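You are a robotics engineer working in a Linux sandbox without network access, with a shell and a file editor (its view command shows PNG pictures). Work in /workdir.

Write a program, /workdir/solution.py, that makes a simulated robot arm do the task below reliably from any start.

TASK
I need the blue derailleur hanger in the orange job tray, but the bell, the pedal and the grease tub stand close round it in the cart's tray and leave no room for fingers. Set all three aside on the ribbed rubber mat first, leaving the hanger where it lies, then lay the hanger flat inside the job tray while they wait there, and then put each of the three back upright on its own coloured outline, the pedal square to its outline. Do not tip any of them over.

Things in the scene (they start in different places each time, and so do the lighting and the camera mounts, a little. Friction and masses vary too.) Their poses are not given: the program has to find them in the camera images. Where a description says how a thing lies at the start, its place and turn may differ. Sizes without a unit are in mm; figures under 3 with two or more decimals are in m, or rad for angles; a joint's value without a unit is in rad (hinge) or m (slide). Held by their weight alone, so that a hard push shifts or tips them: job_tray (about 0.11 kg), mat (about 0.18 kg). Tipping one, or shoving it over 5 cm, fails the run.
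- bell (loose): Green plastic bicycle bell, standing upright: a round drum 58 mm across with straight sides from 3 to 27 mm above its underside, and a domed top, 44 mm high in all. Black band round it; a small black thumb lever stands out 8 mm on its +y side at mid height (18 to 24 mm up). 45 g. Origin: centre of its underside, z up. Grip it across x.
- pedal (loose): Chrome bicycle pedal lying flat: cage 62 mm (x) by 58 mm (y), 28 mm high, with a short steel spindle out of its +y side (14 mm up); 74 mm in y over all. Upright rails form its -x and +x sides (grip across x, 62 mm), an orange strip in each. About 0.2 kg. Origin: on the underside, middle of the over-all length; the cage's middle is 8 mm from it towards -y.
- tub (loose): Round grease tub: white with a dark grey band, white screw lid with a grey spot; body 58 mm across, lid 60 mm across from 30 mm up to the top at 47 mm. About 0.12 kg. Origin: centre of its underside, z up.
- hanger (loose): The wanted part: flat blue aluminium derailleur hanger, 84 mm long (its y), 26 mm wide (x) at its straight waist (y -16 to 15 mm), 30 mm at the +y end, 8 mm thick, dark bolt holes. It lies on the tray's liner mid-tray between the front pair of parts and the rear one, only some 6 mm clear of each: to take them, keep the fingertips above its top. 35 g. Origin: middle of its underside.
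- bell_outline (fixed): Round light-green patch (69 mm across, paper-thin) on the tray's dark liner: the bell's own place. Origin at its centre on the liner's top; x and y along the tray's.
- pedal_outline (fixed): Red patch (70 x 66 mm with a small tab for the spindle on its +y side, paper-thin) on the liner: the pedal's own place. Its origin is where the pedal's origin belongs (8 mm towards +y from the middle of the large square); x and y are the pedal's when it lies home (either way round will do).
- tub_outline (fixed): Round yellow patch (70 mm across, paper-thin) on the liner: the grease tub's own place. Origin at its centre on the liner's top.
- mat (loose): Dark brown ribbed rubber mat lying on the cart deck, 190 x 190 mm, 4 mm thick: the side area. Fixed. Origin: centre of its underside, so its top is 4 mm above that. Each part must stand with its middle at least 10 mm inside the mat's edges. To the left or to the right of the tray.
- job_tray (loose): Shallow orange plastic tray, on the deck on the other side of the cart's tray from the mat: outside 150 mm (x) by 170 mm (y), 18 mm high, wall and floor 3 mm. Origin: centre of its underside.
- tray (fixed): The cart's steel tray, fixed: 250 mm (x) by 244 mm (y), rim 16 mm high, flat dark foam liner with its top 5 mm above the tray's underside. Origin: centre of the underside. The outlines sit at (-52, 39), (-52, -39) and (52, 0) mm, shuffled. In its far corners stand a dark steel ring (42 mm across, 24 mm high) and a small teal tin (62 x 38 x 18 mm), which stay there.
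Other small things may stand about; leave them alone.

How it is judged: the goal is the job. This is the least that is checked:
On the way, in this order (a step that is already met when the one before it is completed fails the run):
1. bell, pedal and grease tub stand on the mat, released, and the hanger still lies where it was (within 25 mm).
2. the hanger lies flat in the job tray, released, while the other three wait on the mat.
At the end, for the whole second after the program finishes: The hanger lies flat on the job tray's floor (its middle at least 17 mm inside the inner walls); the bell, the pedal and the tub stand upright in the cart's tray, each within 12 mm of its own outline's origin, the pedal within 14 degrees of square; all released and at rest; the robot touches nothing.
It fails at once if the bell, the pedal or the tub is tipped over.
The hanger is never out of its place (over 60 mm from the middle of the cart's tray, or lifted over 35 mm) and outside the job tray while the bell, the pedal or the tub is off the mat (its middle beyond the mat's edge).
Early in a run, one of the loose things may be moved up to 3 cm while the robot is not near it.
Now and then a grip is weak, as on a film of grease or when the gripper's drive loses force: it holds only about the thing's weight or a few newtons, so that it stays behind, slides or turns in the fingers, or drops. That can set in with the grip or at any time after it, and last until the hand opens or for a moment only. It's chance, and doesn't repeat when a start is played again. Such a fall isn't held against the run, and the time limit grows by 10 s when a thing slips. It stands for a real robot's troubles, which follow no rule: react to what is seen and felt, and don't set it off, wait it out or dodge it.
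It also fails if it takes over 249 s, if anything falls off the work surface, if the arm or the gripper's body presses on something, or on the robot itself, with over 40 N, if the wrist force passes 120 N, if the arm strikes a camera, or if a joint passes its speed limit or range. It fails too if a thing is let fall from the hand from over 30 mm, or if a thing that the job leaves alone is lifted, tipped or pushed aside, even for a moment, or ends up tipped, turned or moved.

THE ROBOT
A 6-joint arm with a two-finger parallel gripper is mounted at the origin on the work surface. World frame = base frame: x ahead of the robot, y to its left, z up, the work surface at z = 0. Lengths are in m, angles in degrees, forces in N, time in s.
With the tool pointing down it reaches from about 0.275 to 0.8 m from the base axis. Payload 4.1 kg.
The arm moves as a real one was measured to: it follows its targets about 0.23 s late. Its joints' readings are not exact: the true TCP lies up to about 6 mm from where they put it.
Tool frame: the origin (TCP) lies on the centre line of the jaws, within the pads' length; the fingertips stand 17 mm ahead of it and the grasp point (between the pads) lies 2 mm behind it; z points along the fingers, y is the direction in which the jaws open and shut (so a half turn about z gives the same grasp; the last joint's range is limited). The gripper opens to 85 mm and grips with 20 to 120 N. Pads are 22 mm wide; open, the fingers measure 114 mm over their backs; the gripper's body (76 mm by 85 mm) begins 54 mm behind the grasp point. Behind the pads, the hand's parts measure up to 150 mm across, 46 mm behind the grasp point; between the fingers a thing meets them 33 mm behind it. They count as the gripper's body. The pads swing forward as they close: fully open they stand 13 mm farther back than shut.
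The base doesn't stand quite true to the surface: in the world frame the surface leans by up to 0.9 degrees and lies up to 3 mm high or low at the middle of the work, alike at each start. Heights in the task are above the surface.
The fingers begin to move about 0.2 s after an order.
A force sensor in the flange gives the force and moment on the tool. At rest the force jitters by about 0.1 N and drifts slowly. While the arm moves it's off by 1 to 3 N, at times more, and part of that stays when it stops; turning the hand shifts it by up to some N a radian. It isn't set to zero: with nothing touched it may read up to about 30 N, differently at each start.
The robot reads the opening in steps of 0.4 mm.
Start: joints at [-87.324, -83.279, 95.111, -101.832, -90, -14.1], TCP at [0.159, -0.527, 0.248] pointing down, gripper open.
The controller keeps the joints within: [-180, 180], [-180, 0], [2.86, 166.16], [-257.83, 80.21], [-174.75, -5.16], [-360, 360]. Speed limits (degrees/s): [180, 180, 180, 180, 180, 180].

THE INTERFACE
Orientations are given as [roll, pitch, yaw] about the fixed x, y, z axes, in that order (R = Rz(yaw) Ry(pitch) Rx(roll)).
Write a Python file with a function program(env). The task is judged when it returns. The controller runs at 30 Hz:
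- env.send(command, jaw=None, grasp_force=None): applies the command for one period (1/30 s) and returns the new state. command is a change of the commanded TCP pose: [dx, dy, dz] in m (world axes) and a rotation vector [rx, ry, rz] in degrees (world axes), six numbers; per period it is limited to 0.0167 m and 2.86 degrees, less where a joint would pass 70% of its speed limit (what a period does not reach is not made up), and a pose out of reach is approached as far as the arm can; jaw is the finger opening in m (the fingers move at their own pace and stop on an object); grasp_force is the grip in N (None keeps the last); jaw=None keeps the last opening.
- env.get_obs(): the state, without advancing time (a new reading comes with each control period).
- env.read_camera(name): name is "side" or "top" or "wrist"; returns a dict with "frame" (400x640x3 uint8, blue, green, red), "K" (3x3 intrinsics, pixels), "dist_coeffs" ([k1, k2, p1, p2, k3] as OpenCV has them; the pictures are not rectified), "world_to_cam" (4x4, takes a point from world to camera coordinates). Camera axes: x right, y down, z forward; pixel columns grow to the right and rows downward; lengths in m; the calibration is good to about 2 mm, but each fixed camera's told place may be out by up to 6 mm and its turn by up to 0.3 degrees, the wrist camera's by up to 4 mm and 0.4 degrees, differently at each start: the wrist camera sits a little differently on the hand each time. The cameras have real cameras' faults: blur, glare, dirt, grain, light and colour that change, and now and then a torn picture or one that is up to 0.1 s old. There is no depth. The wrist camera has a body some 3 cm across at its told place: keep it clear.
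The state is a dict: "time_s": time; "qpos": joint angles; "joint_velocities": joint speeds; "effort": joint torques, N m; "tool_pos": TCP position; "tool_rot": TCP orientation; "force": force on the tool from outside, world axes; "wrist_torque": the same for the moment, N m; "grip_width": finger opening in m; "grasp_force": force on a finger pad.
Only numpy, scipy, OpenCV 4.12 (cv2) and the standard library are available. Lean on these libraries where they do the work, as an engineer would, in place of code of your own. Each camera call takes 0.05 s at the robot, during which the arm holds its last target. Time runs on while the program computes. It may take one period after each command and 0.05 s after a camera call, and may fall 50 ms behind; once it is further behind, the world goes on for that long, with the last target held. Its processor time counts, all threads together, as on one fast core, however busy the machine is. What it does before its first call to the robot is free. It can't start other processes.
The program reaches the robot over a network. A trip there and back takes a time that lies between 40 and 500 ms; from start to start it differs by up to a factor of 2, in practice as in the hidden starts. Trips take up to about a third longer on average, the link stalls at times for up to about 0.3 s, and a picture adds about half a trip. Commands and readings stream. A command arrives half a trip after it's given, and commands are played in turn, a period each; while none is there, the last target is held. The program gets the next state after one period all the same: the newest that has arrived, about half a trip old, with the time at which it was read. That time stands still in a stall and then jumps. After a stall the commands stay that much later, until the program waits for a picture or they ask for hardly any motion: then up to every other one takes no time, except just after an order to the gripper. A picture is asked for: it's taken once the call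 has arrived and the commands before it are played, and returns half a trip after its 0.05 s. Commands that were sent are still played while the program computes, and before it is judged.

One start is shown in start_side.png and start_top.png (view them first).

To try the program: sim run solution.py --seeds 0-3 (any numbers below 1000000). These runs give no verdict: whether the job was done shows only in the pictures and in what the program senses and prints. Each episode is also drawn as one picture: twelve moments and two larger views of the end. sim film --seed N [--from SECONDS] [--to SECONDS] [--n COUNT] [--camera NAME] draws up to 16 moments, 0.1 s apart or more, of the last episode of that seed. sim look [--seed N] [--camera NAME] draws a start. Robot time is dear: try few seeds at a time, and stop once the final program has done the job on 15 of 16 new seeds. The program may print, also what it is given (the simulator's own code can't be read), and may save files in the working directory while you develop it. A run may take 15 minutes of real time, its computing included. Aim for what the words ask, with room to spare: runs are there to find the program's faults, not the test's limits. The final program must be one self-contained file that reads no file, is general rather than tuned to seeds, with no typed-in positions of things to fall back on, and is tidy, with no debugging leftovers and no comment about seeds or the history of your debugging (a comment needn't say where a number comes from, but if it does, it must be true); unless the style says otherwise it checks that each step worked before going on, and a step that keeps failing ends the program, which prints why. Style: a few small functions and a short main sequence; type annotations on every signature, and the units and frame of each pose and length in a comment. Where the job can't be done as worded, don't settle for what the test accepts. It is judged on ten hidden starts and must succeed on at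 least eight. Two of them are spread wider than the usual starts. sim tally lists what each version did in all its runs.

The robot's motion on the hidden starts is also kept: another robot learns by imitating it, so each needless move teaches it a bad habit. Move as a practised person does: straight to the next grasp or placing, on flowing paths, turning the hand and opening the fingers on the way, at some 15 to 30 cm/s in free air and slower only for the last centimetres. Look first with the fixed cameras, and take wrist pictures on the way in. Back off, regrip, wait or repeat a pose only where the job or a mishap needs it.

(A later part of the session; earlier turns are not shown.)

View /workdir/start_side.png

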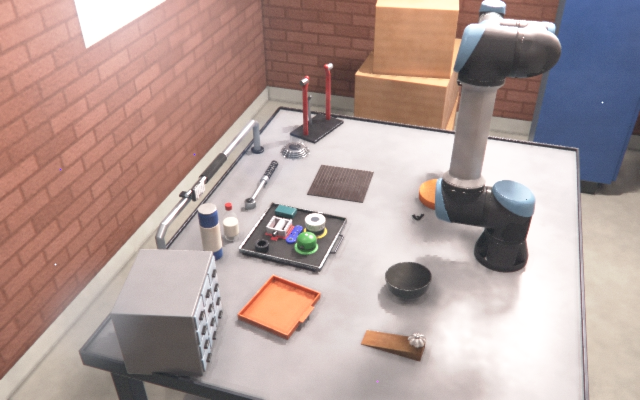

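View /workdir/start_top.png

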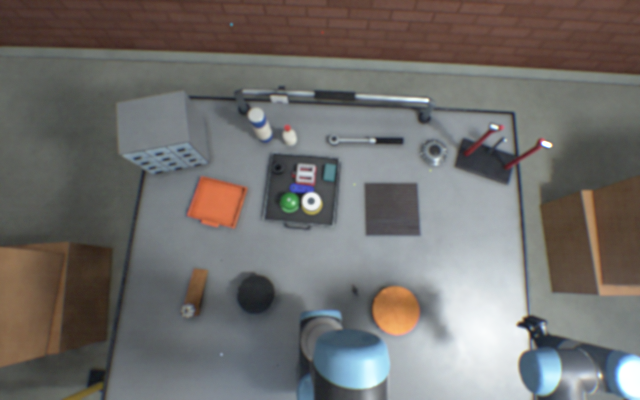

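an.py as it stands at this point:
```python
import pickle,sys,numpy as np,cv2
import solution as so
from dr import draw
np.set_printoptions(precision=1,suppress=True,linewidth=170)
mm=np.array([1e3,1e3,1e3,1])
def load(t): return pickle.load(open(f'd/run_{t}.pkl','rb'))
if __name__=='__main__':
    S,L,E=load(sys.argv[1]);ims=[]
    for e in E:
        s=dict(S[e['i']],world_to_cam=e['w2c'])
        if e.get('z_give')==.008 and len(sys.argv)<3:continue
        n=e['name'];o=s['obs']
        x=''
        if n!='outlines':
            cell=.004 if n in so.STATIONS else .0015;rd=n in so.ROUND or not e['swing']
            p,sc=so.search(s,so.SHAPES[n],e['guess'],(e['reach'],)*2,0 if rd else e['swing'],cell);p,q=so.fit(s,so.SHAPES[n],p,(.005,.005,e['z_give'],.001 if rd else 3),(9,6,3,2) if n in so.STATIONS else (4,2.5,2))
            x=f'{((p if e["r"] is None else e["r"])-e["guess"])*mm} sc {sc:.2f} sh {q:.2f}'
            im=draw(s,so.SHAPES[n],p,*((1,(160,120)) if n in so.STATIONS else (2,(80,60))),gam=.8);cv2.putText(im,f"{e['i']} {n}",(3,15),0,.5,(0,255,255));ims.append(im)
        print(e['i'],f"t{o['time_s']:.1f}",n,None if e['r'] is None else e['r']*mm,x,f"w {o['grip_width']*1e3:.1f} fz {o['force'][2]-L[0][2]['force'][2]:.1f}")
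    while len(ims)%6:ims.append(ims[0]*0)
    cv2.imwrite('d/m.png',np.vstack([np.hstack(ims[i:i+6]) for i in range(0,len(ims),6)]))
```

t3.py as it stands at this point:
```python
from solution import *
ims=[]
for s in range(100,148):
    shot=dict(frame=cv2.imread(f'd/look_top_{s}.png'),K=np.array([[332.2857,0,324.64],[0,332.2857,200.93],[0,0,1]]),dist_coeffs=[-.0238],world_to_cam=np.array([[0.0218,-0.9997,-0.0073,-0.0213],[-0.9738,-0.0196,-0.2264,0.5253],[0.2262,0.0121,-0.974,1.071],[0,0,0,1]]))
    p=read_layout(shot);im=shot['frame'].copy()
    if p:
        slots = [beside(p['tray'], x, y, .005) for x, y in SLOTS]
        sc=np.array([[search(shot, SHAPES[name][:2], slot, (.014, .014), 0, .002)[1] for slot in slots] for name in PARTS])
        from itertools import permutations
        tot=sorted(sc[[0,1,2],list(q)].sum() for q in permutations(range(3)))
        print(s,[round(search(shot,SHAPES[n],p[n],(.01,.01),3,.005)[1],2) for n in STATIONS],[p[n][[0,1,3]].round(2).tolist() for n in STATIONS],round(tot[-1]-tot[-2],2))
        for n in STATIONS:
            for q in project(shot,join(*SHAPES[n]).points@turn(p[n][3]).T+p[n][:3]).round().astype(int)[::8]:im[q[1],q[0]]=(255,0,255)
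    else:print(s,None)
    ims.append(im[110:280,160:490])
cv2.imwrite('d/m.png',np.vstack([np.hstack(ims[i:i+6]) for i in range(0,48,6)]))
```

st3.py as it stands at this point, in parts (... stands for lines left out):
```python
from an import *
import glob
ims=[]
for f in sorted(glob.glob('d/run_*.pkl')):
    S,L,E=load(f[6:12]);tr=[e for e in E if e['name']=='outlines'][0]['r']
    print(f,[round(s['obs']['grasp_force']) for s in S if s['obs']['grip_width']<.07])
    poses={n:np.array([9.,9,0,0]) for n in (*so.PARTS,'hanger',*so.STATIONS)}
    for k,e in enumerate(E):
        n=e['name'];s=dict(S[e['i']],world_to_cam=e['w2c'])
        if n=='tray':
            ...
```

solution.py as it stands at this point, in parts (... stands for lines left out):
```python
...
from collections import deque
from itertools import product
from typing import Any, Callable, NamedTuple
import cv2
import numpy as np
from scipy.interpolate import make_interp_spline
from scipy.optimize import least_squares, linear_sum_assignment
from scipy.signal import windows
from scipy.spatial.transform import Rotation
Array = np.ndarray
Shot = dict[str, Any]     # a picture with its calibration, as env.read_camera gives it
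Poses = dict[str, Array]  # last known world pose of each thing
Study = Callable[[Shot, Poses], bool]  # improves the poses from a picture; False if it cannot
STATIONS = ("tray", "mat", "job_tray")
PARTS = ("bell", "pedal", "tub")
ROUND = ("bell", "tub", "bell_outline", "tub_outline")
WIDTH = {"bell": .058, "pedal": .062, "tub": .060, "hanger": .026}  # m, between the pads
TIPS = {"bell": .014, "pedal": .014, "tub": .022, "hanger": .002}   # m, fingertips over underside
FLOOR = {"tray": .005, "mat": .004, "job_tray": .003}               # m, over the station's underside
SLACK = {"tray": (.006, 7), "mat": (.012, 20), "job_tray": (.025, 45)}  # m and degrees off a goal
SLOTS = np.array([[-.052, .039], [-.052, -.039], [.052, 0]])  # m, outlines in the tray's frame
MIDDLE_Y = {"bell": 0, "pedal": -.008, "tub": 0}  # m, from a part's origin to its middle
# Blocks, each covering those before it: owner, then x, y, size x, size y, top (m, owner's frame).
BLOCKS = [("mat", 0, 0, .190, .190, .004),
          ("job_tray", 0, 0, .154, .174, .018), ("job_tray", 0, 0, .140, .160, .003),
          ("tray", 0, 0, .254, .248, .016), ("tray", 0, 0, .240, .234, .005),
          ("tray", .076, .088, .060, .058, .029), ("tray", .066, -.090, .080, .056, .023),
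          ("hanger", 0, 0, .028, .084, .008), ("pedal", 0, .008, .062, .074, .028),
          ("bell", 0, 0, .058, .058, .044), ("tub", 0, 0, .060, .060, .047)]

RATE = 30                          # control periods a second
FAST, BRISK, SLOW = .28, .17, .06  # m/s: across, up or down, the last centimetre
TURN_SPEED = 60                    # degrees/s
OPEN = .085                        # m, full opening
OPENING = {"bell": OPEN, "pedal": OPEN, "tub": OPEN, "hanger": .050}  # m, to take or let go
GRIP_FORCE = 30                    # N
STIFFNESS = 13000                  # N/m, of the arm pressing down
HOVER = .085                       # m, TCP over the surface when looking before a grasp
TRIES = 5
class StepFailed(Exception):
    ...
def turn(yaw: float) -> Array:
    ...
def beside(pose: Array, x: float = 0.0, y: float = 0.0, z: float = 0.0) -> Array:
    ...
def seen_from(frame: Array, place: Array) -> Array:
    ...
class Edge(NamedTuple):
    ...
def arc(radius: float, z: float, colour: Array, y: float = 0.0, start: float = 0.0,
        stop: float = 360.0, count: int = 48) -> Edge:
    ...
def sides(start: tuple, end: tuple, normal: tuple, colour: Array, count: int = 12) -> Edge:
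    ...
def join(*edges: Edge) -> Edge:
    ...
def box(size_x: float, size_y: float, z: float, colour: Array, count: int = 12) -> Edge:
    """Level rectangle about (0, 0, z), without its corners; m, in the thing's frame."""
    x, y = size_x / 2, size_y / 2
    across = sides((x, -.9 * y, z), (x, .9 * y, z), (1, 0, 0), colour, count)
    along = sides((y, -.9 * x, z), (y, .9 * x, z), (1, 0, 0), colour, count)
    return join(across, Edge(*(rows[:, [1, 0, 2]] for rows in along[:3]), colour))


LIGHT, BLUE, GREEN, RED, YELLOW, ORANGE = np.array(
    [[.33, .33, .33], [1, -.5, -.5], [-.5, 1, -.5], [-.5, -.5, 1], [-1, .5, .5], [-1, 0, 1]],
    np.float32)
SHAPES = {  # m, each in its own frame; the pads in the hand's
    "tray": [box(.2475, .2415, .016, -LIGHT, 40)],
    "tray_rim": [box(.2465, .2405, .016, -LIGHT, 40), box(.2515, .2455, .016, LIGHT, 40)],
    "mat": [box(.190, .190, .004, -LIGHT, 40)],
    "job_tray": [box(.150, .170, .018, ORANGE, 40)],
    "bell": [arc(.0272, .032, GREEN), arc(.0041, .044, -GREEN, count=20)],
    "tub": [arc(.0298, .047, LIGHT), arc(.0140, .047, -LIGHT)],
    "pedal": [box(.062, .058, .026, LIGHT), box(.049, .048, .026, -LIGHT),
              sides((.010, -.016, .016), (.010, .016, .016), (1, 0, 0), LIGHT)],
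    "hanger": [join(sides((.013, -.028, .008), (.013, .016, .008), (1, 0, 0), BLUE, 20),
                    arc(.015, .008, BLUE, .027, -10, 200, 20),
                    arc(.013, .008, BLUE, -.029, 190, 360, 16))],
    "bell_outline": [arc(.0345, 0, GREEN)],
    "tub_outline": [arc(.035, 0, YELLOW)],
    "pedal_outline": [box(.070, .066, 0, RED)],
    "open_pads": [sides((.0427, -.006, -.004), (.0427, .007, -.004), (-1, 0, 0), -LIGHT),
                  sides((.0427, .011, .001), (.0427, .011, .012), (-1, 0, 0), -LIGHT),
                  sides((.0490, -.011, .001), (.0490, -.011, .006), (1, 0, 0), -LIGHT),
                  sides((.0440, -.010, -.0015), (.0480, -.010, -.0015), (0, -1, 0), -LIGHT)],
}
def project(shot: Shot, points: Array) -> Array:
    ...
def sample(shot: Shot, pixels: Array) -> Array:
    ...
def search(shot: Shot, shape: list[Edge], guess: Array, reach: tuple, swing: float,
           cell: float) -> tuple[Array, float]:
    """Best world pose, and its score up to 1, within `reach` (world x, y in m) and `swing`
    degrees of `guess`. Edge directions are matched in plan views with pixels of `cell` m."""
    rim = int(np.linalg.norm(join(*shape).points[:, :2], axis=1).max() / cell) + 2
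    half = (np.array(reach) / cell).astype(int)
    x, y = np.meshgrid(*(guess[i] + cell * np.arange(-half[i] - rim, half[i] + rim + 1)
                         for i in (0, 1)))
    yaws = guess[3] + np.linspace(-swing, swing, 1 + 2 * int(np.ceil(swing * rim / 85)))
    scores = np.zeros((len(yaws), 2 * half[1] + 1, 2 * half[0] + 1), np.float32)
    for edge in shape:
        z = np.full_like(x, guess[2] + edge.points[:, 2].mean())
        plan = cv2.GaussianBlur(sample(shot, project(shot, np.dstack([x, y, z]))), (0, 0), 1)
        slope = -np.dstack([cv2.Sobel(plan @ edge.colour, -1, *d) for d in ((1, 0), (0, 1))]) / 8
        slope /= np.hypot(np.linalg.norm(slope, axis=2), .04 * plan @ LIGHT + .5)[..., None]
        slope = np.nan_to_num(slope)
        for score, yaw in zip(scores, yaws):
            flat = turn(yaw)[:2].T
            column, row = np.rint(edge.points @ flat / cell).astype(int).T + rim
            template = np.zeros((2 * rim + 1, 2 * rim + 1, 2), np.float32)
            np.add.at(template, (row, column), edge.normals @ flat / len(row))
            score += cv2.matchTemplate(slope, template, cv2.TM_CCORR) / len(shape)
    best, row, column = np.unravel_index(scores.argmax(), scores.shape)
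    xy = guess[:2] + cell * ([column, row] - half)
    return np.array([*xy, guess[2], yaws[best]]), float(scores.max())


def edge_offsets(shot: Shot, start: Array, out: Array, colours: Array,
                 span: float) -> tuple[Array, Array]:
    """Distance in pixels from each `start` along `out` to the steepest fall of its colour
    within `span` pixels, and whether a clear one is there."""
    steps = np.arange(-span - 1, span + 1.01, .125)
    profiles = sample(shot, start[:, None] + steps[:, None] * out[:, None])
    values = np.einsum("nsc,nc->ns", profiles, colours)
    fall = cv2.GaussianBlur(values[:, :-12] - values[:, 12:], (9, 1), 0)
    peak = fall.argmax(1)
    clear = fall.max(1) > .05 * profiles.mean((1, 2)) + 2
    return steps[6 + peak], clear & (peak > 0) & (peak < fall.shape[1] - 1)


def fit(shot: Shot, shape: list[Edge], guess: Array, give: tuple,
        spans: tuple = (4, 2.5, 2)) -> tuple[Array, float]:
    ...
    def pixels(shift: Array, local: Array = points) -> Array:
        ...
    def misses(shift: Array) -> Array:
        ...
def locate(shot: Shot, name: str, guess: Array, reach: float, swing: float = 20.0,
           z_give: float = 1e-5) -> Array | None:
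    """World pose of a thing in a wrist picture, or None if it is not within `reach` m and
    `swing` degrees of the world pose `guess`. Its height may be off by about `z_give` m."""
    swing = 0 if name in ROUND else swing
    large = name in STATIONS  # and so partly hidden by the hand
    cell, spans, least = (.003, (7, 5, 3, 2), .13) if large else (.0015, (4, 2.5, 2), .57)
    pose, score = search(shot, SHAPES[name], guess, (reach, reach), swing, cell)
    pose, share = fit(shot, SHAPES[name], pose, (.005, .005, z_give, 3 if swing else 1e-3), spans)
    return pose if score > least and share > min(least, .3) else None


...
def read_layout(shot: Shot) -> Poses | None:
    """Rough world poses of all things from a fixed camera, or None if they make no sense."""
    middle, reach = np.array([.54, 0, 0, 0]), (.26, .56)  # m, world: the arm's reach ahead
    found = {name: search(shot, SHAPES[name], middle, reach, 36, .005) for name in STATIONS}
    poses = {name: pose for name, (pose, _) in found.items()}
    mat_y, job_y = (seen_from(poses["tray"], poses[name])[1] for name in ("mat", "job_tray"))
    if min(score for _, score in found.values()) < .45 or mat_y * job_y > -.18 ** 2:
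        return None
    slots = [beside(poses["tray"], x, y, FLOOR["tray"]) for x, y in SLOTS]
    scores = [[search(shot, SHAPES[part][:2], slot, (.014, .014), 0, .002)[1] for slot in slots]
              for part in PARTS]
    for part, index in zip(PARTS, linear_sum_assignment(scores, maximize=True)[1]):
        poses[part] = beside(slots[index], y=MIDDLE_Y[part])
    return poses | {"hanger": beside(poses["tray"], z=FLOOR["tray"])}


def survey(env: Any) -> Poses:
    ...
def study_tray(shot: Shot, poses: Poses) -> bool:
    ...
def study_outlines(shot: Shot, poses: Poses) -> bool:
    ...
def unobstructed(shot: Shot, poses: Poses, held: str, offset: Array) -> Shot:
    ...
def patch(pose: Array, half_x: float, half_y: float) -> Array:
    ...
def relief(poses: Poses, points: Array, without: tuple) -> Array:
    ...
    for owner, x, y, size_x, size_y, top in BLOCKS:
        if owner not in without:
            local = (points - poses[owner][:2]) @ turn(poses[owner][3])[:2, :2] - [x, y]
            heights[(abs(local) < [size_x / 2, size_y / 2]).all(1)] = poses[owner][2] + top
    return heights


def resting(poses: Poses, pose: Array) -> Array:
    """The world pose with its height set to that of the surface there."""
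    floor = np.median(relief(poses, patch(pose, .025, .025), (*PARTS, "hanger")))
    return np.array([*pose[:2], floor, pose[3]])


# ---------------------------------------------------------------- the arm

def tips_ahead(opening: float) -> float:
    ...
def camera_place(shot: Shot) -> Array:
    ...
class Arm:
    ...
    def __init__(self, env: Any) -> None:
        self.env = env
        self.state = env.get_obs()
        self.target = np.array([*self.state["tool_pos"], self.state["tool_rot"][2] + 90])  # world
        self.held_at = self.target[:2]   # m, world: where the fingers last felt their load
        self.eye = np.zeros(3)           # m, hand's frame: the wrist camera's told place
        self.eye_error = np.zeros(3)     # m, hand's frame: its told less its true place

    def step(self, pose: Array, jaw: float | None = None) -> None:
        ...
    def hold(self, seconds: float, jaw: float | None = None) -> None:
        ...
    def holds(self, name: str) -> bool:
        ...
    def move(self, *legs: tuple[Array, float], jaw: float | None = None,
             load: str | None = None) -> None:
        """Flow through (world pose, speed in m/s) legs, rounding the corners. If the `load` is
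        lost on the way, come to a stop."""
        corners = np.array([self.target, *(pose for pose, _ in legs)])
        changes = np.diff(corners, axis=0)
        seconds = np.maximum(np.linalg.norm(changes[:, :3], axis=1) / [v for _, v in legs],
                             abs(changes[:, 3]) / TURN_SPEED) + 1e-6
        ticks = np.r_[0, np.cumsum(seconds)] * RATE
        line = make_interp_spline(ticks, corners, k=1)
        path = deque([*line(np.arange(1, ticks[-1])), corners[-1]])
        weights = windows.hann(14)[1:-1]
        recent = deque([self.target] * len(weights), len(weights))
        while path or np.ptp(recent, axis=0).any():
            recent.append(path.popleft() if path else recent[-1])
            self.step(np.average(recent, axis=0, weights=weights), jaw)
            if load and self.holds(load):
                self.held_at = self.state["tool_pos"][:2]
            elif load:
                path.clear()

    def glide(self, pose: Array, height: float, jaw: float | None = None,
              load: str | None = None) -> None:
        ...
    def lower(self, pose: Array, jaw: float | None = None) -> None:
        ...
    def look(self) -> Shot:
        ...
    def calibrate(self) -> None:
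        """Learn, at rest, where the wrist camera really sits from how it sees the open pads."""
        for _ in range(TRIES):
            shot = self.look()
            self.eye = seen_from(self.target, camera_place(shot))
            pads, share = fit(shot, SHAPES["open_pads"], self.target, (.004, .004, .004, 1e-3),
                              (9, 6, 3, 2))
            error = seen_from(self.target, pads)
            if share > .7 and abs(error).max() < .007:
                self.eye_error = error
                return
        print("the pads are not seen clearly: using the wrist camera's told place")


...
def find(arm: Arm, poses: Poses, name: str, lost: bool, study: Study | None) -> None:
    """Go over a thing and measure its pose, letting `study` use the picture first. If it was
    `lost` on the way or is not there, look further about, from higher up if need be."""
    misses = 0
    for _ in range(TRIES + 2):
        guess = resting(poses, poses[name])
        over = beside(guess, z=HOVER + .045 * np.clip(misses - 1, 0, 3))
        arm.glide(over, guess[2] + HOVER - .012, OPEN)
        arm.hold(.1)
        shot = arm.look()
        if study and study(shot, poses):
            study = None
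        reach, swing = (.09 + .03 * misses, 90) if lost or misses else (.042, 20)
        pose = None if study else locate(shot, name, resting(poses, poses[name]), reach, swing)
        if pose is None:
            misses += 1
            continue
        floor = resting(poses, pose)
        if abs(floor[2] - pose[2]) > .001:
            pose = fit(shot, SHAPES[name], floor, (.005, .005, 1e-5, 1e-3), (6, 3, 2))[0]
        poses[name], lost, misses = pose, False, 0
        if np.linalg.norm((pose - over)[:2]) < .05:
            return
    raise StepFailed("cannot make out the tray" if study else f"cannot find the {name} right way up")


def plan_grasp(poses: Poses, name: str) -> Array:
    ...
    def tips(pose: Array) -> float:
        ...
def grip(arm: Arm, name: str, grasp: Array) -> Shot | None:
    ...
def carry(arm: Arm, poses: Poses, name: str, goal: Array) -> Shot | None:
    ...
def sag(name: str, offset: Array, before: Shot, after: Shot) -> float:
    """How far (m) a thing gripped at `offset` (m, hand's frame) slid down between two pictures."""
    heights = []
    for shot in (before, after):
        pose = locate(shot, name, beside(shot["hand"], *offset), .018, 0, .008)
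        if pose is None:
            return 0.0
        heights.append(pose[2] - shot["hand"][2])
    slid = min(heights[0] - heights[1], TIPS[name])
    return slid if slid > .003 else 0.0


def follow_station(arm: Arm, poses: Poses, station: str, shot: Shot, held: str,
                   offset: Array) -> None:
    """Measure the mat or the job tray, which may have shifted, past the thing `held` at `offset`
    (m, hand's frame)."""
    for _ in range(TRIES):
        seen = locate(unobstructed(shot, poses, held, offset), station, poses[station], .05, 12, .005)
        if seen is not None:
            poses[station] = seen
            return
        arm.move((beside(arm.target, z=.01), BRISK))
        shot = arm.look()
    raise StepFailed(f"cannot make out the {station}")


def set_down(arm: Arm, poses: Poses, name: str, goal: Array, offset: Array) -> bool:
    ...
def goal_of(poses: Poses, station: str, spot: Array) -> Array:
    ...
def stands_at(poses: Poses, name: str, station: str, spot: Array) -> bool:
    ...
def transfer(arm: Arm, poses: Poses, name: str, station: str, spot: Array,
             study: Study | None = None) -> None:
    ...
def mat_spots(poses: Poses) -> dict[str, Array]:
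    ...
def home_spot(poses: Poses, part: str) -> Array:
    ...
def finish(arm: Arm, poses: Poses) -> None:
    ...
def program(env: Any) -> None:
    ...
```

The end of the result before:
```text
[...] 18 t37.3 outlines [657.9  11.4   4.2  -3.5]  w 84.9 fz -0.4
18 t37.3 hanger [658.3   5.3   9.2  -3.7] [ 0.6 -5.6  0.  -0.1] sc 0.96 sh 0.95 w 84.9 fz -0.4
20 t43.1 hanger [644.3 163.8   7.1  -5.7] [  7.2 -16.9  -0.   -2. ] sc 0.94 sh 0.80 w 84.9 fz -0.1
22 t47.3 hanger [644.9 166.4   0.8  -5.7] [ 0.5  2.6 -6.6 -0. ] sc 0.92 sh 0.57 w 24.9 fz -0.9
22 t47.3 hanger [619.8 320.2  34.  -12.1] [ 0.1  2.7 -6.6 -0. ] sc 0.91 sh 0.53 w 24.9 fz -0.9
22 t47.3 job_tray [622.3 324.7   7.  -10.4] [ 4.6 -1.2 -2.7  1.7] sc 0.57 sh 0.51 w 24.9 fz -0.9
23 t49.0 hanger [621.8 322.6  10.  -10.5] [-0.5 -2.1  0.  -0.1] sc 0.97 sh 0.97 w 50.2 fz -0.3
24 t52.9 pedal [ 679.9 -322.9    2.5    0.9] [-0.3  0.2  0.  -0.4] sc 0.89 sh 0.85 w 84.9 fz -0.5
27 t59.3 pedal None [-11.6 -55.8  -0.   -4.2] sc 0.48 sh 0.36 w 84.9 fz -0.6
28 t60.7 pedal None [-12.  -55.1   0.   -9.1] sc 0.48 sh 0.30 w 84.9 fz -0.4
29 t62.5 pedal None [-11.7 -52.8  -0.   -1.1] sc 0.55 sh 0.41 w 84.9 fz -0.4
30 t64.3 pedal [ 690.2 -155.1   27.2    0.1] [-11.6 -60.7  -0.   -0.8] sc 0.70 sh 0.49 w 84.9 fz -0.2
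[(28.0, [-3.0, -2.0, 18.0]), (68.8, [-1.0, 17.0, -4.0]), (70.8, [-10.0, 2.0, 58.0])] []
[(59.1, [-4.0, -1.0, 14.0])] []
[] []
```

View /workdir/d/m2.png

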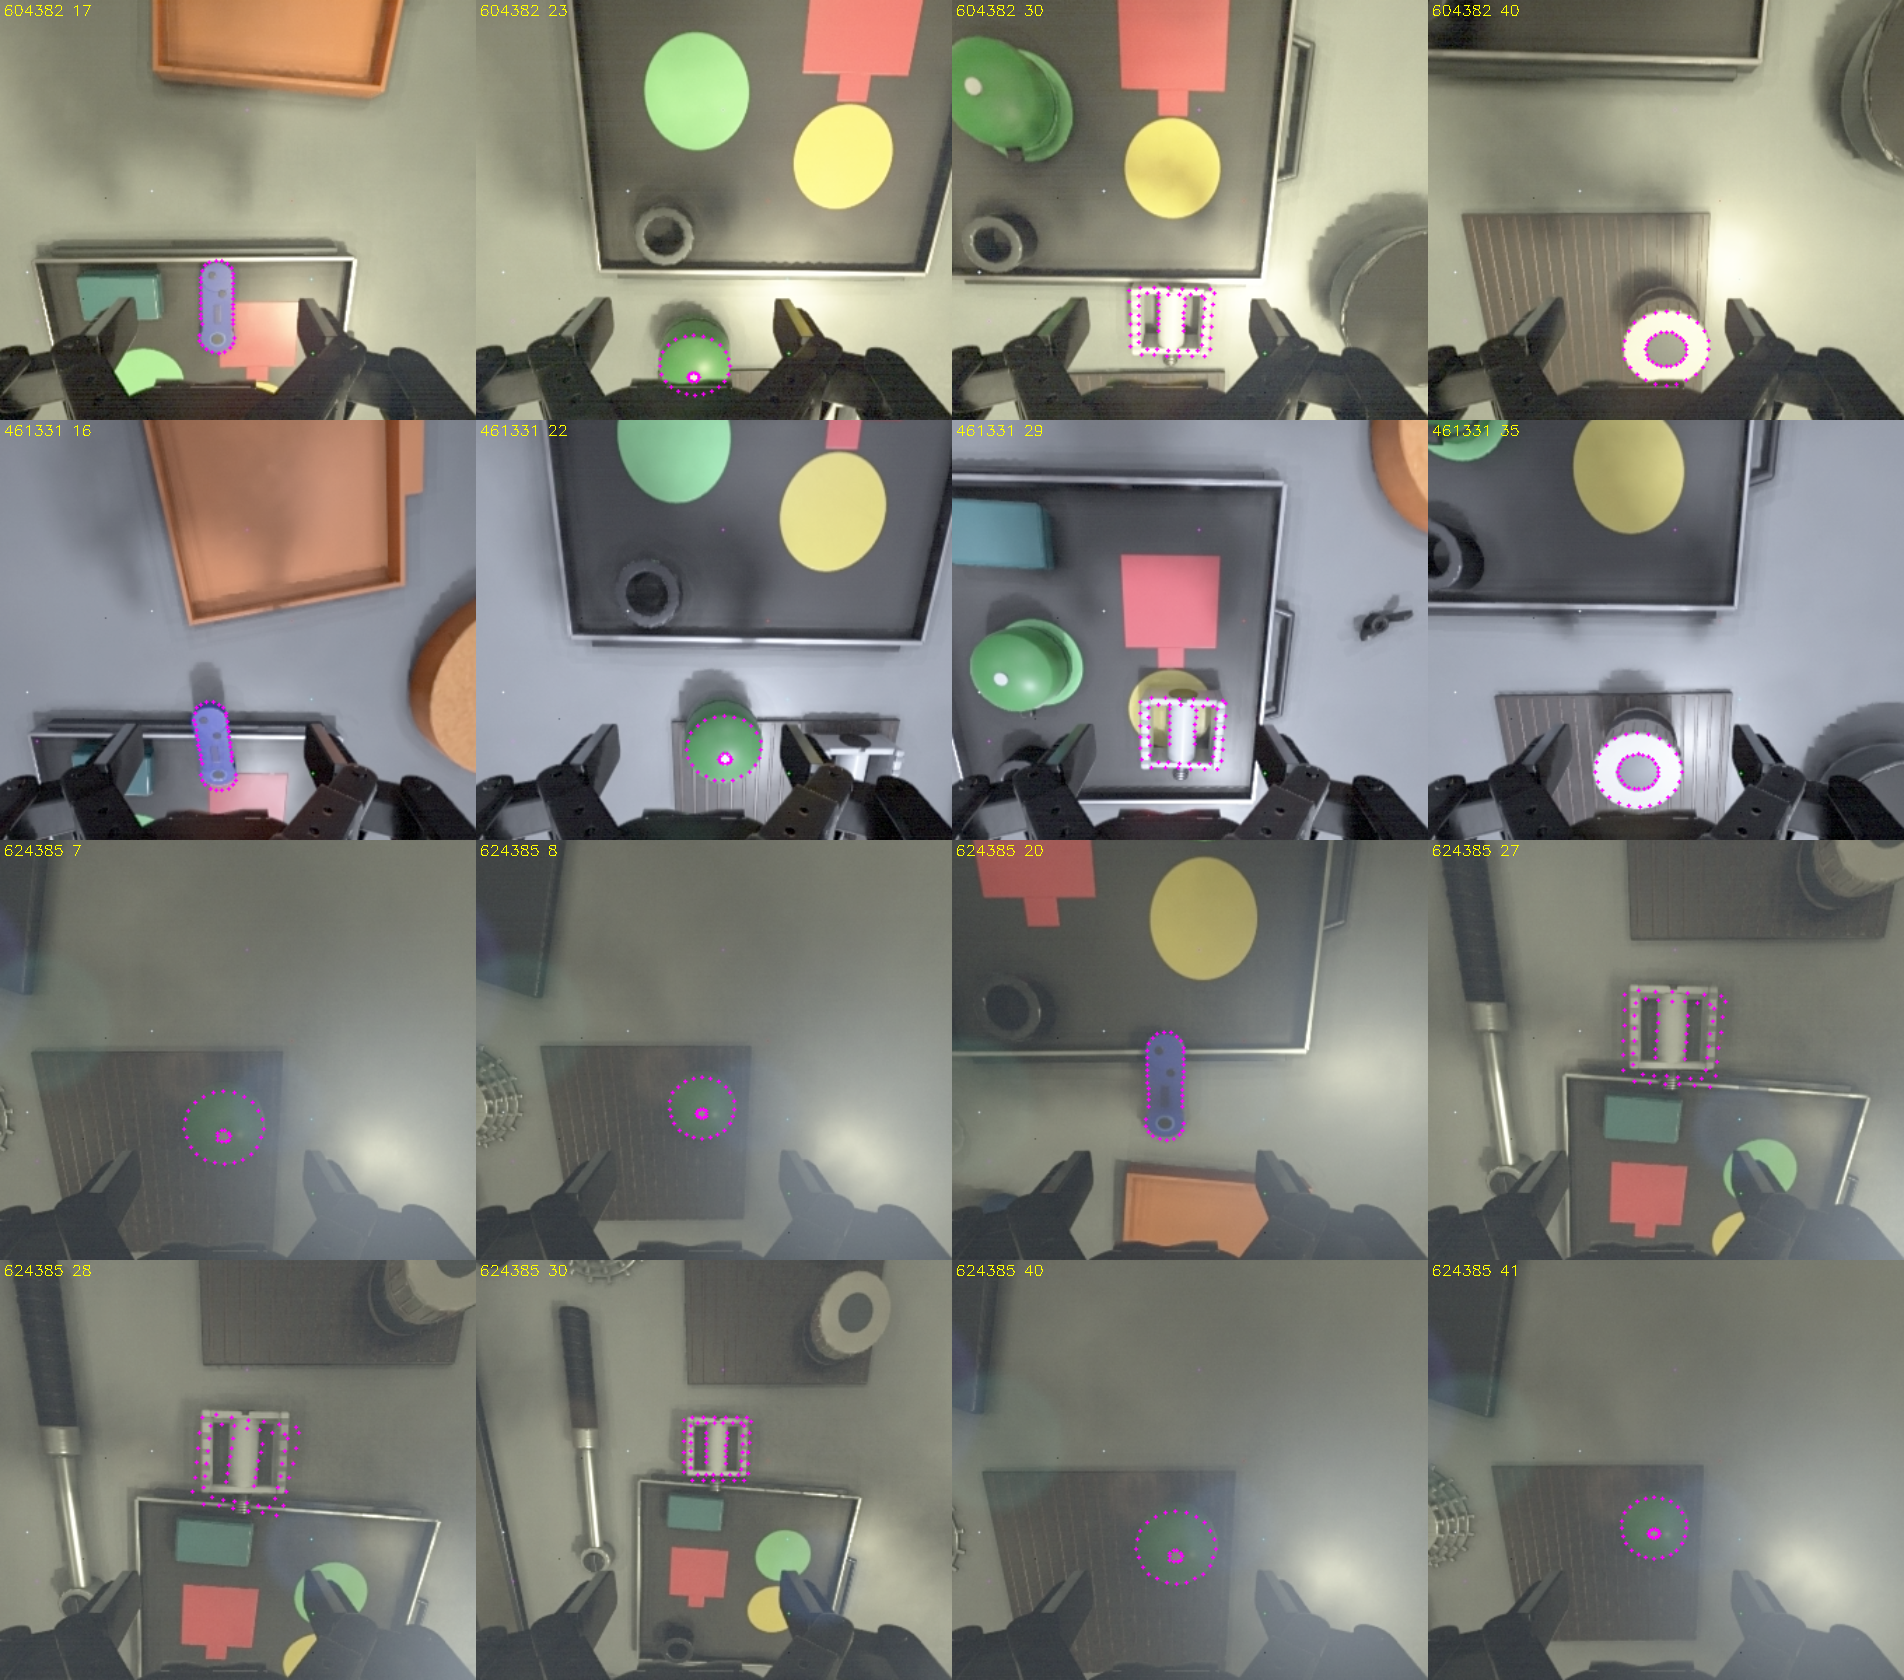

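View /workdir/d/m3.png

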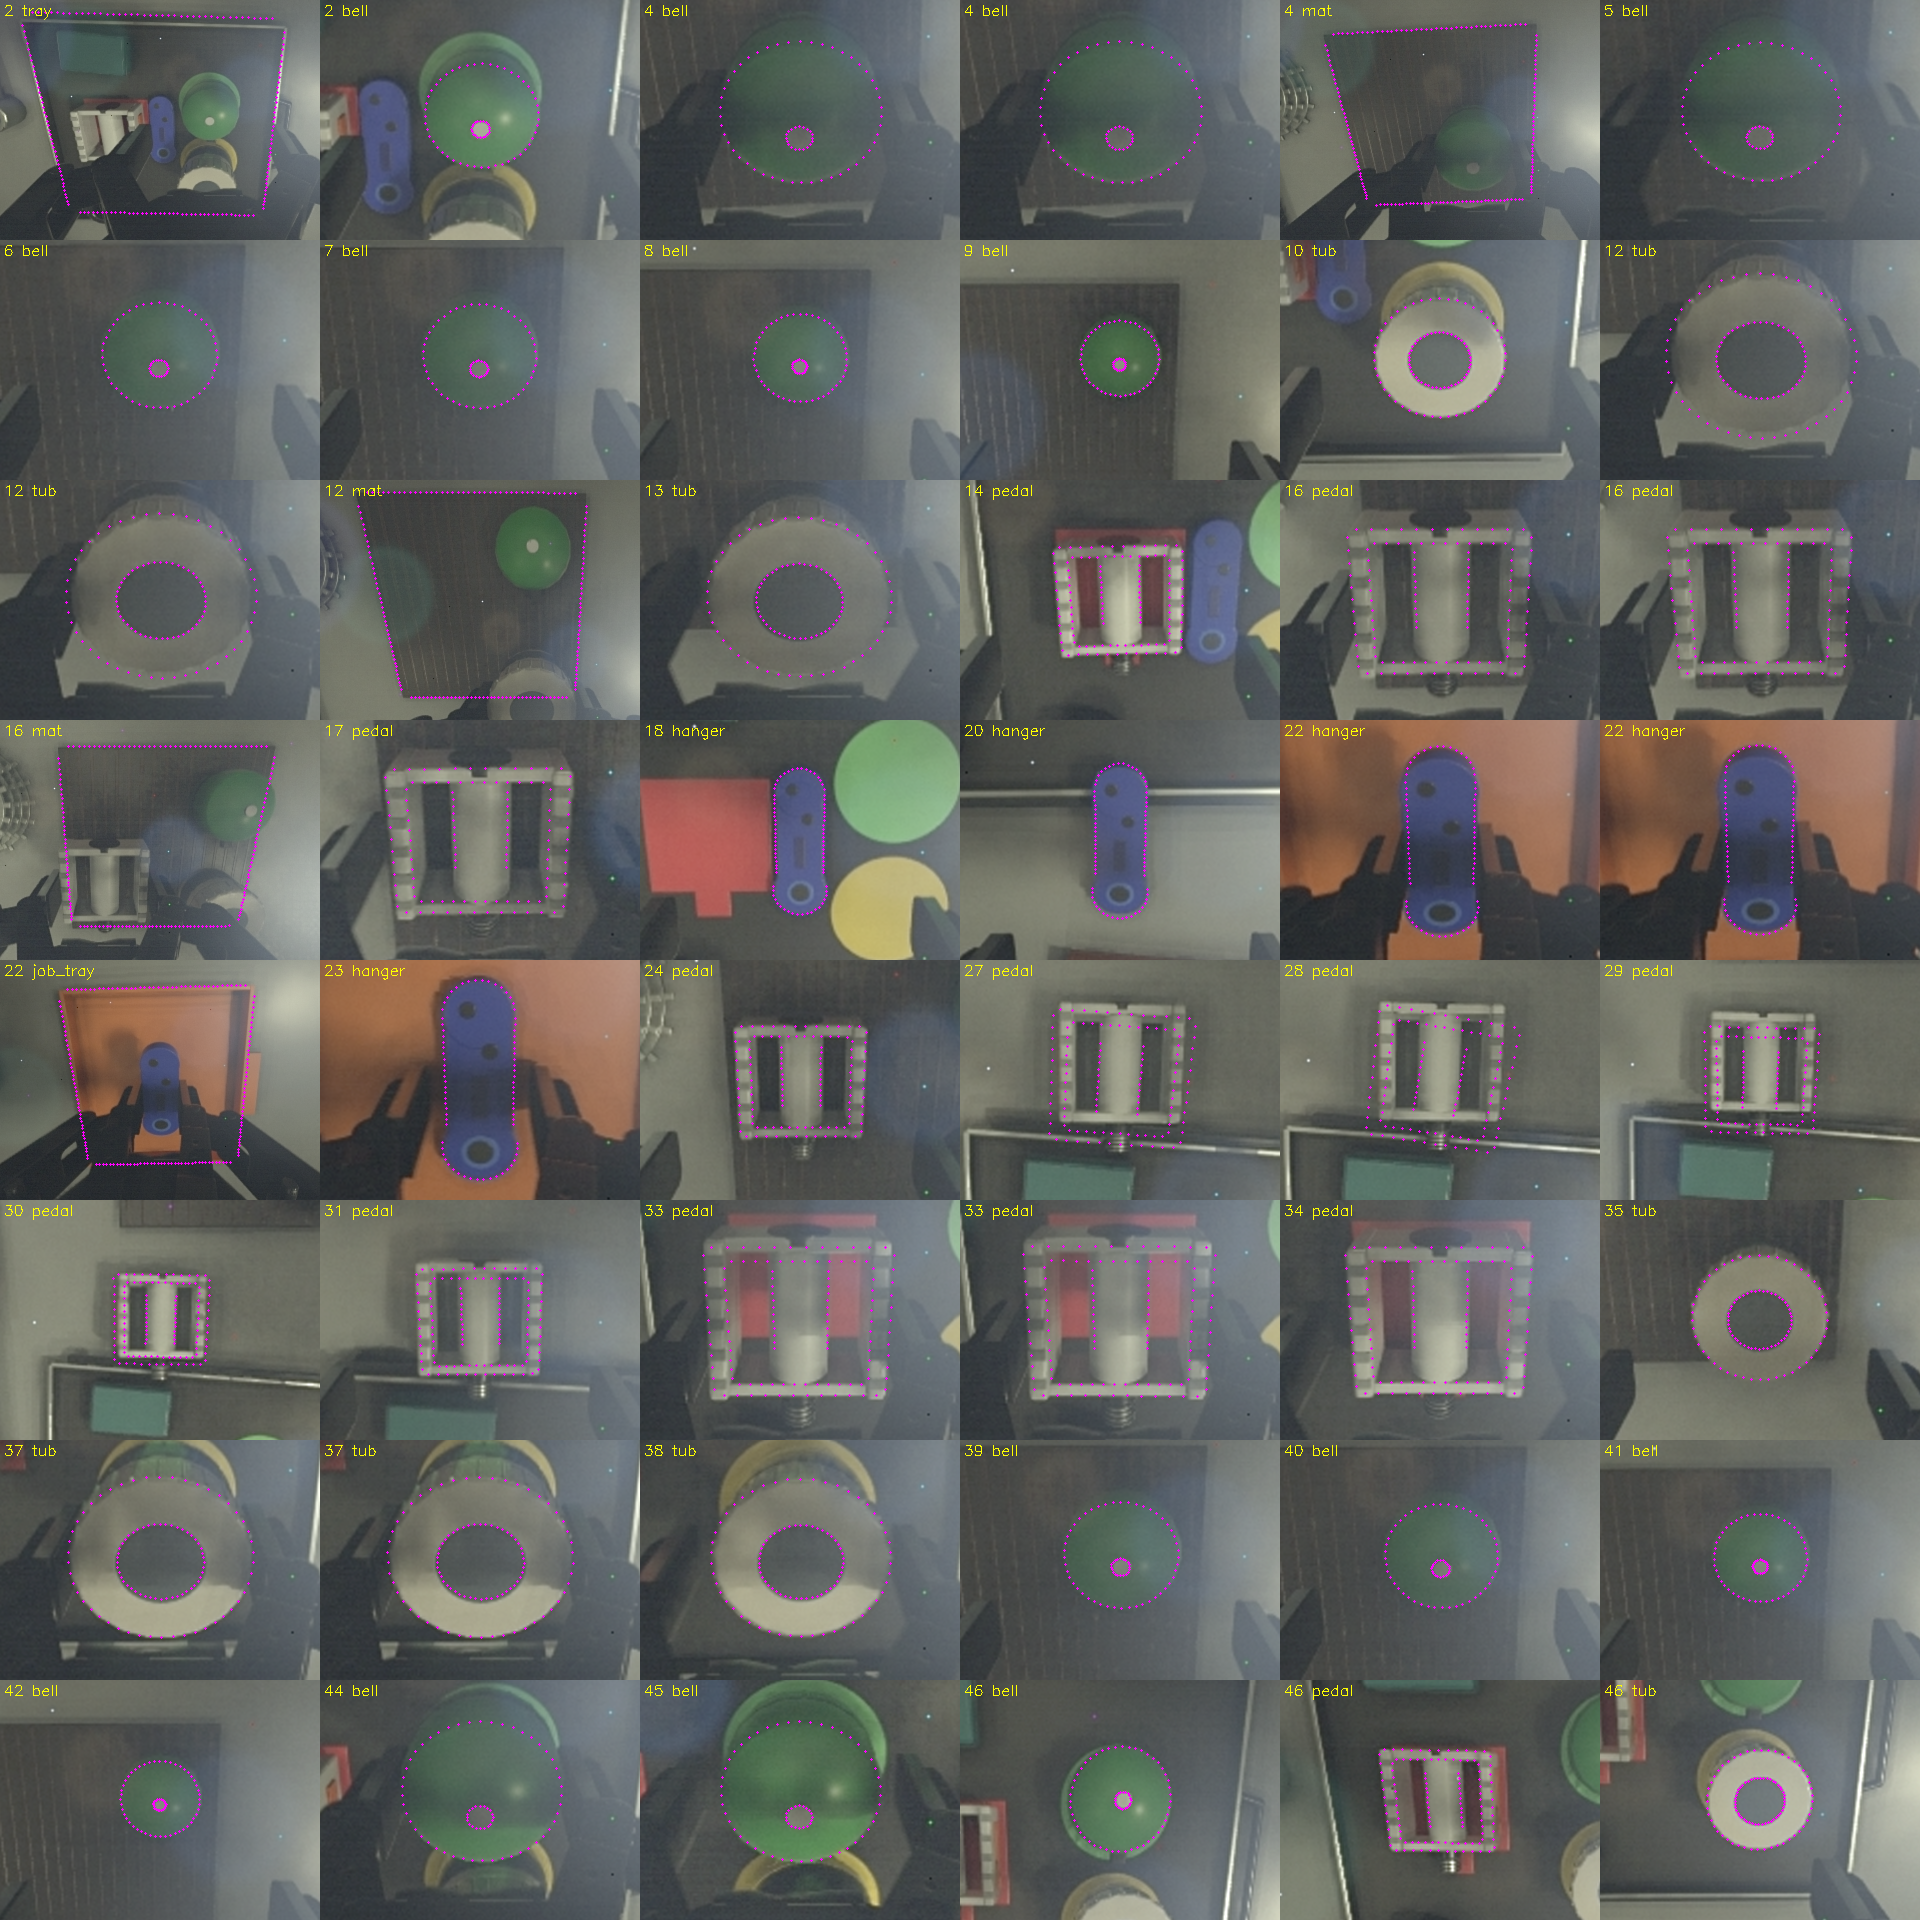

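```bash
cd /workdir; cat > ev.py <<'E'
from an import *
import glob,types
src=open('solution.py').read()
def mk(eps,clear):
    m=types.ModuleType('m');s=src.replace(".04 * plan @ LIGHT + .5",eps).replace(".05 * profiles.mean((1, 2)) + 2",clear);exec(s,m.__dict__);return m
D=[(f[6:12],*load(f[6:12])) for f in sorted(glob.glob('d/run_*.pkl'))]
def run(a):
    m=mk(*a);R={}
    for t,S,L,E in D:
        for e in E:
            n=e['name'];s=dict(S[e['i']],world_to_cam=e['w2c'])
            if n=='outlines':
                for b in so.PARTS:
                    g=so.beside(e['r'],0,0,.005);p,sc=m.search(s,so.SHAPES[b],g,(.09,.09),0 if b in so.ROUND else 30,.0015);p,q=m.fit(s,so.SHAPES[b],p,(.005,.005,1e-5,.001));R.setdefault('neg '+b,[]).append((sc,q))
            elif n in so.PARTS and e['z_give']<.003 and e['reach']<.05 and not(t=='496056' and e['i']>=30):
                p,sc=m.search(s,so.SHAPES[n],e['guess'],(.025,.025),0 if n in so.ROUND else 8,.0015);p,q=m.fit(s,so.SHAPES[n],p,(.005,.005,1e-5,.001 if n in so.ROUND else 3));R.setdefault(n,[]).append((sc,q))
    o=str(a)+'\n'
    for k,v in sorted(R.items()):
        v=np.sort(np.array(v)*100,0);v=v[-4:] if k[:3]=='neg' else v[:6];o+=f'  {k} {v[:,0].round()} {v[:,1].round()}\n'
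    return o
from multiprocessing import Pool
cv2.setNumThreads(1)
for o in Pool(4).map(run,[(".04 * plan @ LIGHT + .5",".05 * profiles.mean((1, 2)) + 2"),(".015 * plan @ LIGHT + .4",".025 * profiles.mean((1, 2)) + 1.5"),("2*np.nanmedian(np.linalg.norm(slope,axis=2))+.3+0*x",".015 * profiles.mean((1, 2)) + 1.5"),("4*np.nanmedian(np.linalg.norm(slope,axis=2))+.3+0*x",".02 * profiles.mean((1, 2)) + 1")]):print(o)
E
OMP_NUM_THREADS=1 python3 ev.py 2>&1 | tail -40
python3 - <<'E'
from an import *
S,L,E=load('604382');e=[e for e in E if e['name']=='job_tray'][0];s=dict(S[e['i']],world_to_cam=e['w2c'])
cv2.imwrite('d/m.png',draw(s,so.SHAPES['job_tray'],e['r'],4,(160,120)))
E
```

View /workdir/d/m.png

```text
('.04 * plan @ LIGHT + .5', '.05 * profiles.mean((1, 2)) + 2')
  bell [52. 60. 60. 69. 69. 77.] [10. 22. 24. 50. 57. 59.]
  neg bell [41. 43. 45. 46.] [26. 28. 29. 32.]
  neg pedal [38. 39. 39. 41.] [20. 21. 21. 25.]
  neg tub [40. 43. 49. 54.] [27. 28. 28. 31.]
  pedal [78. 79. 79. 80. 80. 81.] [42. 44. 48. 59. 62. 62.]
  tub [64. 69. 86. 89. 89. 89.] [48. 61. 61. 65. 66. 67.]

('.015 * plan @ LIGHT + .4', '.025 * profiles.mean((1, 2)) + 1.5')
  bell [78. 84. 85. 86. 86. 87.] [28. 59. 60. 62. 66. 71.]
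  neg bell [49. 49. 53. 56.] [26. 28. 31. 32.]
  neg pedal [44. 44. 46. 46.] [22. 22. 23. 32.]
  neg tub [49. 52. 52. 59.] [18. 23. 29. 31.]
  pedal [81. 82. 84. 84. 84. 84.] [48. 48. 52. 59. 62. 62.]
  tub [71. 76. 92. 93. 93. 93.] [52. 61. 61. 65. 66. 67.]

('2*np.nanmedian(np.linalg.norm(slope,axis=2))+.3+0*x', '.015 * profiles.mean((1, 2)) + 1.5')
  bell [84. 87. 87. 89. 90. 90.] [46. 57. 59. 63. 71. 72.]
  neg bell [54. 57. 65. 67.] [25. 26. 31. 32.]
  neg pedal [41. 41. 43. 43.] [22. 24. 26. 27.]
  neg tub [45. 46. 46. 54.] [19. 24. 26. 40.]
  pedal [77. 78. 79. 79. 79. 79.] [45. 47. 52. 58. 62. 62.]
  tub [67. 69. 85. 87. 88. 89.] [54. 61. 61. 65. 66. 67.]

('4*np.nanmedian(np.linalg.norm(slope,axis=2))+.3+0*x', '.02 * profiles.mean((1, 2)) + 1')
  bell [73. 79. 80. 82. 84. 87.] [49. 59. 59. 63. 71. 72.]
  neg bell [51. 52. 60. 62.] [25. 26. 28. 32.]
  neg pedal [34. 35. 35. 38.] [24. 27. 29. 29.]
  neg tub [36. 38. 39. 47.] [19. 24. 26. 42.]
  pedal [67. 69. 70. 70. 72. 72.] [45. 47. 52. 58. 62. 62.]
  tub [57. 58. 71. 72. 78. 78.] [54. 61. 61. 65. 66. 67.]
```

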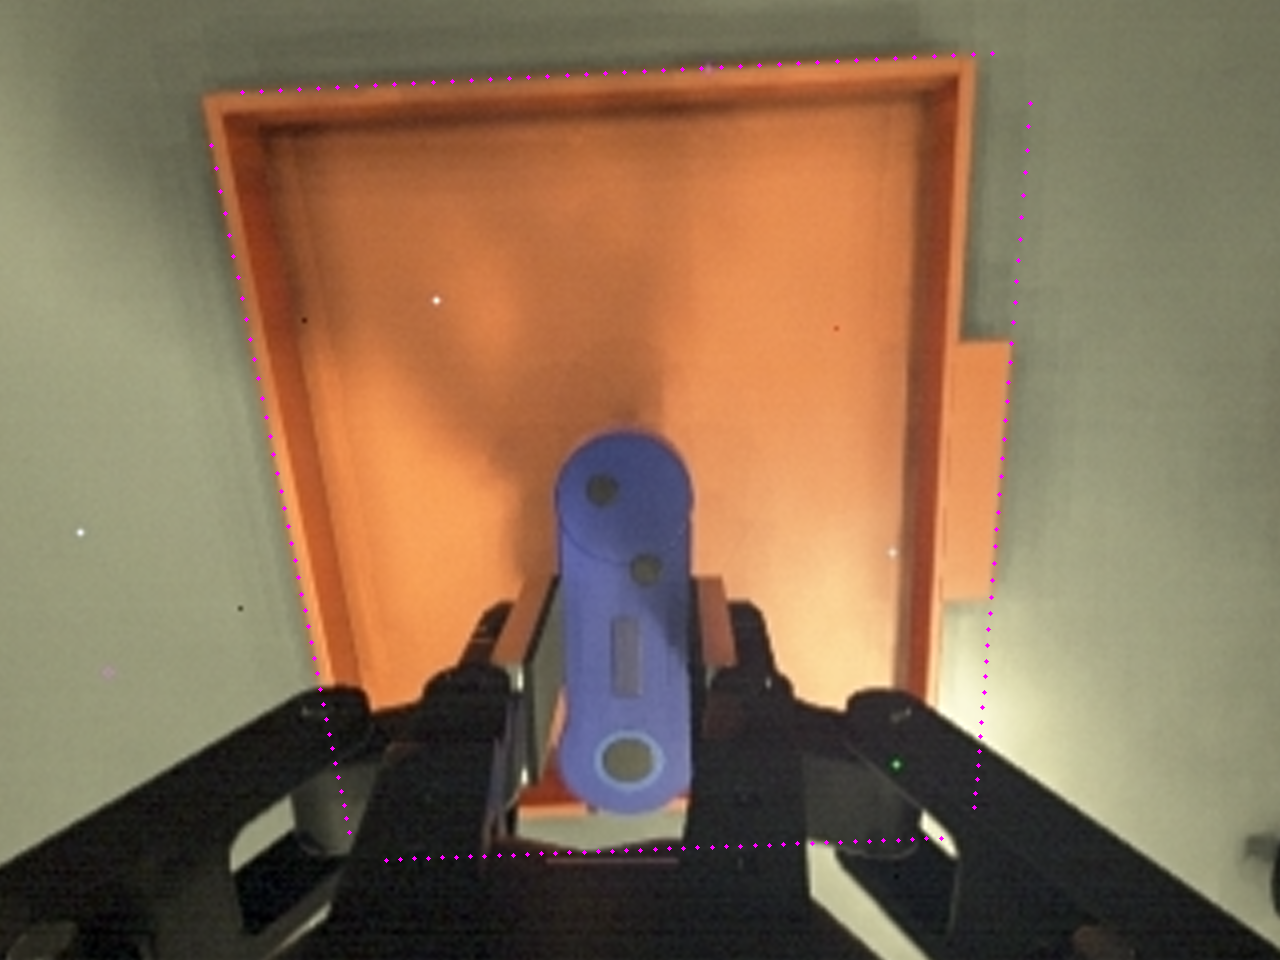

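```bash
cd /workdir; python3 - <<'E'
s=open('solution.py').read()
def rep(a,b):
    global s
    assert s.count(a)==1,(s.count(a),a); s=s.replace(a,b)
rep(".04 * plan @ LIGHT + .5",".015 * plan @ LIGHT + .4")
rep(".05 * profiles.mean((1, 2)) + 2",".015 * profiles.mean((1, 2)) + 1.5")
rep('''    "job_tray": [box(.150, .170, .018, ORANGE, 40)],''','''    "job_tray": [without_tab(box(.150, .170, .018, ORANGE, 40))],''')
rep('''LIGHT, BLUE, GREEN''','''def without_tab(rim: Edge) -> Edge:
    """The job tray's rim less the middle 70 mm of its -x side, where a tab sticks out."""
    keep = (rim.normals[:, 0] >= 0) | (abs(rim.points[:, 1]) > .035)
    return Edge(*(rows[keep] for rows in rim[:3]), rim.colour)


LIGHT, BLUE, GREEN''')
rep('''    large = name in STATIONS  # and so partly hidden by the hand
    cell, spans, least = (.003, (7, 5, 3, 2), .13) if large else (.0015, (4, 2.5, 2), .57)
''','''    if name in STATIONS:  # large, and so in good part hidden by the hand
        cell, spans, least_score, least_share = .003, (7, 5, 3, 2), .17, .14
    else:
        cell, spans, least_score, least_share = .0015, (4, 2.5, 2), .62, .33
''')
rep("score > least and share > min(least, .3)","score > least_score and share > least_share")
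rep("found.values()) < .45","found.values()) < .55")
rep('("tray", .076, .088, .060, .058, .029)','("tray", .066, .088, .058, .058, .029)')
rep('''def resting(poses: Poses, pose: Array) -> Array:
    """The world pose with its height set to that of the surface there."""
    floor = np.median(relief(poses, patch(pose, .025, .025), (*PARTS, "hanger")))''','''def resting(poses: Poses, pose: Array, around: float = .025) -> Array:
    """The world pose with its height set to the usual one of the surface within `around` m."""
    floor = np.median(relief(poses, patch(pose, around, around), (*PARTS, "hanger")))''')
rep('''        pose = None if study else locate(shot, name, resting(poses, poses[name]), reach, swing)''','''        guess = resting(poses, poses[name], reach)
        pose = None if study else locate(shot, name, guess, reach, swing)''')
rep('''                self.held_at = self.state["tool_pos"][:2]''','''                self.held_at = .78 * self.held_at + .22 * self.state["tool_pos"][:2]''')
rep("# m, world: where the fingers last felt their load","# m, world: TCP shortly before the load was last felt")
rep('''    heights = []
''','''    places = []
''')
rep('''        heights.append(pose[2] - shot["hand"][2])
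    slid = min(heights[0] - heights[1], TIPS[name])
    return slid if slid > .003 else 0.0
''','''        places.append(seen_from(shot["hand"], pose))
    _, sideways, down = places[0] - places[1]
    real = down > .003 and abs(sideways) < down / 3  # a shift along the line of sight is noise
    return min(down, TIPS[name]) if real else 0.0
''')
rep('''    for _ in range(TRIES):
        seen = locate(unobstructed(shot, poses, held, offset), station, poses[station], .05, 12, .005)
''','''    crowded = seen_from(poses[station], arm.target)[0] > .03  # front parts hide the far edge
    for _ in range(TRIES):
        view = unobstructed(shot, poses, held, offset)
        seen = locate(view, station, poses[station], .05, 12, 1e-5 if crowded else .005)
''')
rep('''    crowded = seen_from(poses[station], arm.target)[0] > .03  # front parts hide the far edge
''','''    crowded = sum(abs(seen_from(poses[station], poses[part])[:2]).max() < .095
                  for part in PARTS if part != held) > 1  # too little edge shows to tell the height
''')
open('solution.py','w').write(s)
E
cat > st3.py <<'E'
from an import *
import glob
for f in sorted(glob.glob('d/run_*.pkl')):
    S,L,E=load(f[6:12]);o=[e for e in E if e['name']=='outlines'];out=f[6:12]
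    poses={n:np.array([9.,9,0,0]) for n in (*so.PARTS,'hanger',*so.STATIONS)}
    for k,e in enumerate(E):
        n=e['name'];s=dict(S[e['i']],world_to_cam=e['w2c'])
        if n=='tray':
            P={'tray':e['guess']};ok=so.study_tray(s,P);out+=f" tray {ok} {(P['tray']-(o[0]['r'] if o else e['r']))*mm}"
        elif n=='outlines':
            P=dict(poses,tray=e['guess']);ok=so.study_outlines(s,P);out+=f" | outl {ok} {(P['tray']-e['r'])*mm}"
        elif n in so.STATIONS:
            held=[x['name'] for x in E if x['i']==e['i'] and x['name'] not in so.STATIONS][0];yaw=s['obs']['tool_rot'][2]+90
            s['hand']=so.beside(np.r_[so.camera_place(S[e['i']]),yaw],.0061,.0735,-.1255)
            u=so.unobstructed(s,poses,held,np.array([0,0,-so.TIPS[held]-so.tips_ahead(so.WIDTH[held])]))
            p=so.locate(u,n,e['guess'],.05,12,.005);out+=f" | {n} {None if p is None else (p*mm)[1:3]}"
        elif e['r'] is not None and e['z_give']<.005:poses[n]=e['r']
    print(out)
E
python3 st3.py & python3 t3.py | awk '{print $1,$2,$3,$4,$NF}' | sort -k2 | head -5; wait
```

```text
253342 tray True [-0.4 -0.2  1.   0. ] | mat [256.6   4.2] | mat [253.8   2.6]
461331 tray True [ 0.5  0.7 -0.3 -0.4] | mat [204.1   3. ] | mat [200.2   2.4] | mat [202.7   0.6] | outl True [ 0.1  0.   0.1 -0. ] | job_tray [-390.    -3.5]
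473962 tray True [ 0.3  0.8 -0.6 -0.4] | mat [303.4   5.5] | mat [301.3   4.7] | mat [302.3   3.3] | outl True [-0.  0.  0. -0.] | job_tray [-326.6   -1.5]
496056 tray True [ 0.5 -0.5  0.3 -0.2] | mat [-189.8   -1.1] | mat [-189.1   -0.3] | mat [-203.7   -5.7] | outl True [-0.  -0.   0.1  0. ] | job_tray [424.5   8.2]
577242 tray True [-0.3 -0.9  1.  -0.1] | mat [-302.6   -1.1] | mat [-302.2   -0.9]
604382 tray True [ 0.3  0.5 -1.4 -0.3] | mat [427.1   6.3] | mat None | mat [426.3   4.3] | outl True [ 0.  -0.  -0.1 -0. ] | job_tray [-222.5   -1.2]
619482 tray True [-0.3 -0.4  0.9 -0.1] | mat [205.1   3.6] | mat [202.8   3.4]
624385 tray True [-0.2 -0.5  0.2 -0.2] | mat [-316.    -0.4] | mat [-315.6   -0. ] | mat [-316.5   -1.5] | outl True [-0.  0.  0.  0.] | job_tray [324.7   7. ]
629331 tray True [ 0.1  0.8 -1.  -0.4] | mat [288.3   4.7] | mat [285.9   4.1] | mat [286.6   4.6] | outl True [-0.  0. -0. -0.] | job_tray [-321.9   -1.2]
858070 tray True [ 0.8  1.2  0.4 -0.5] | mat [354.6   6.4] | mat [353.4  -2.7] | mat [304.8   5.5] | outl True [-0.  -0.   0.1  0. ] | job_tray [-234.6   -0.2]
922577 tray True [-0.1 -0.1 -0.2 -0.1] | mat [-305.6   -3.6] | mat [-305.3   -3.1] | mat [-305.9   -4. ] | outl True [-0.  0. -0.  0.] | job_tray [295.4   4.6]
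123 [0.88, 0.99, 0.98] 0.9
115 [0.89, 0.97, 0.99] 0.71
116 [0.9, 0.93, 0.98] 0.77
144 [0.9, 0.98, 0.99] 0.8
105 [0.91, 0.97, 0.99] 1.03
```

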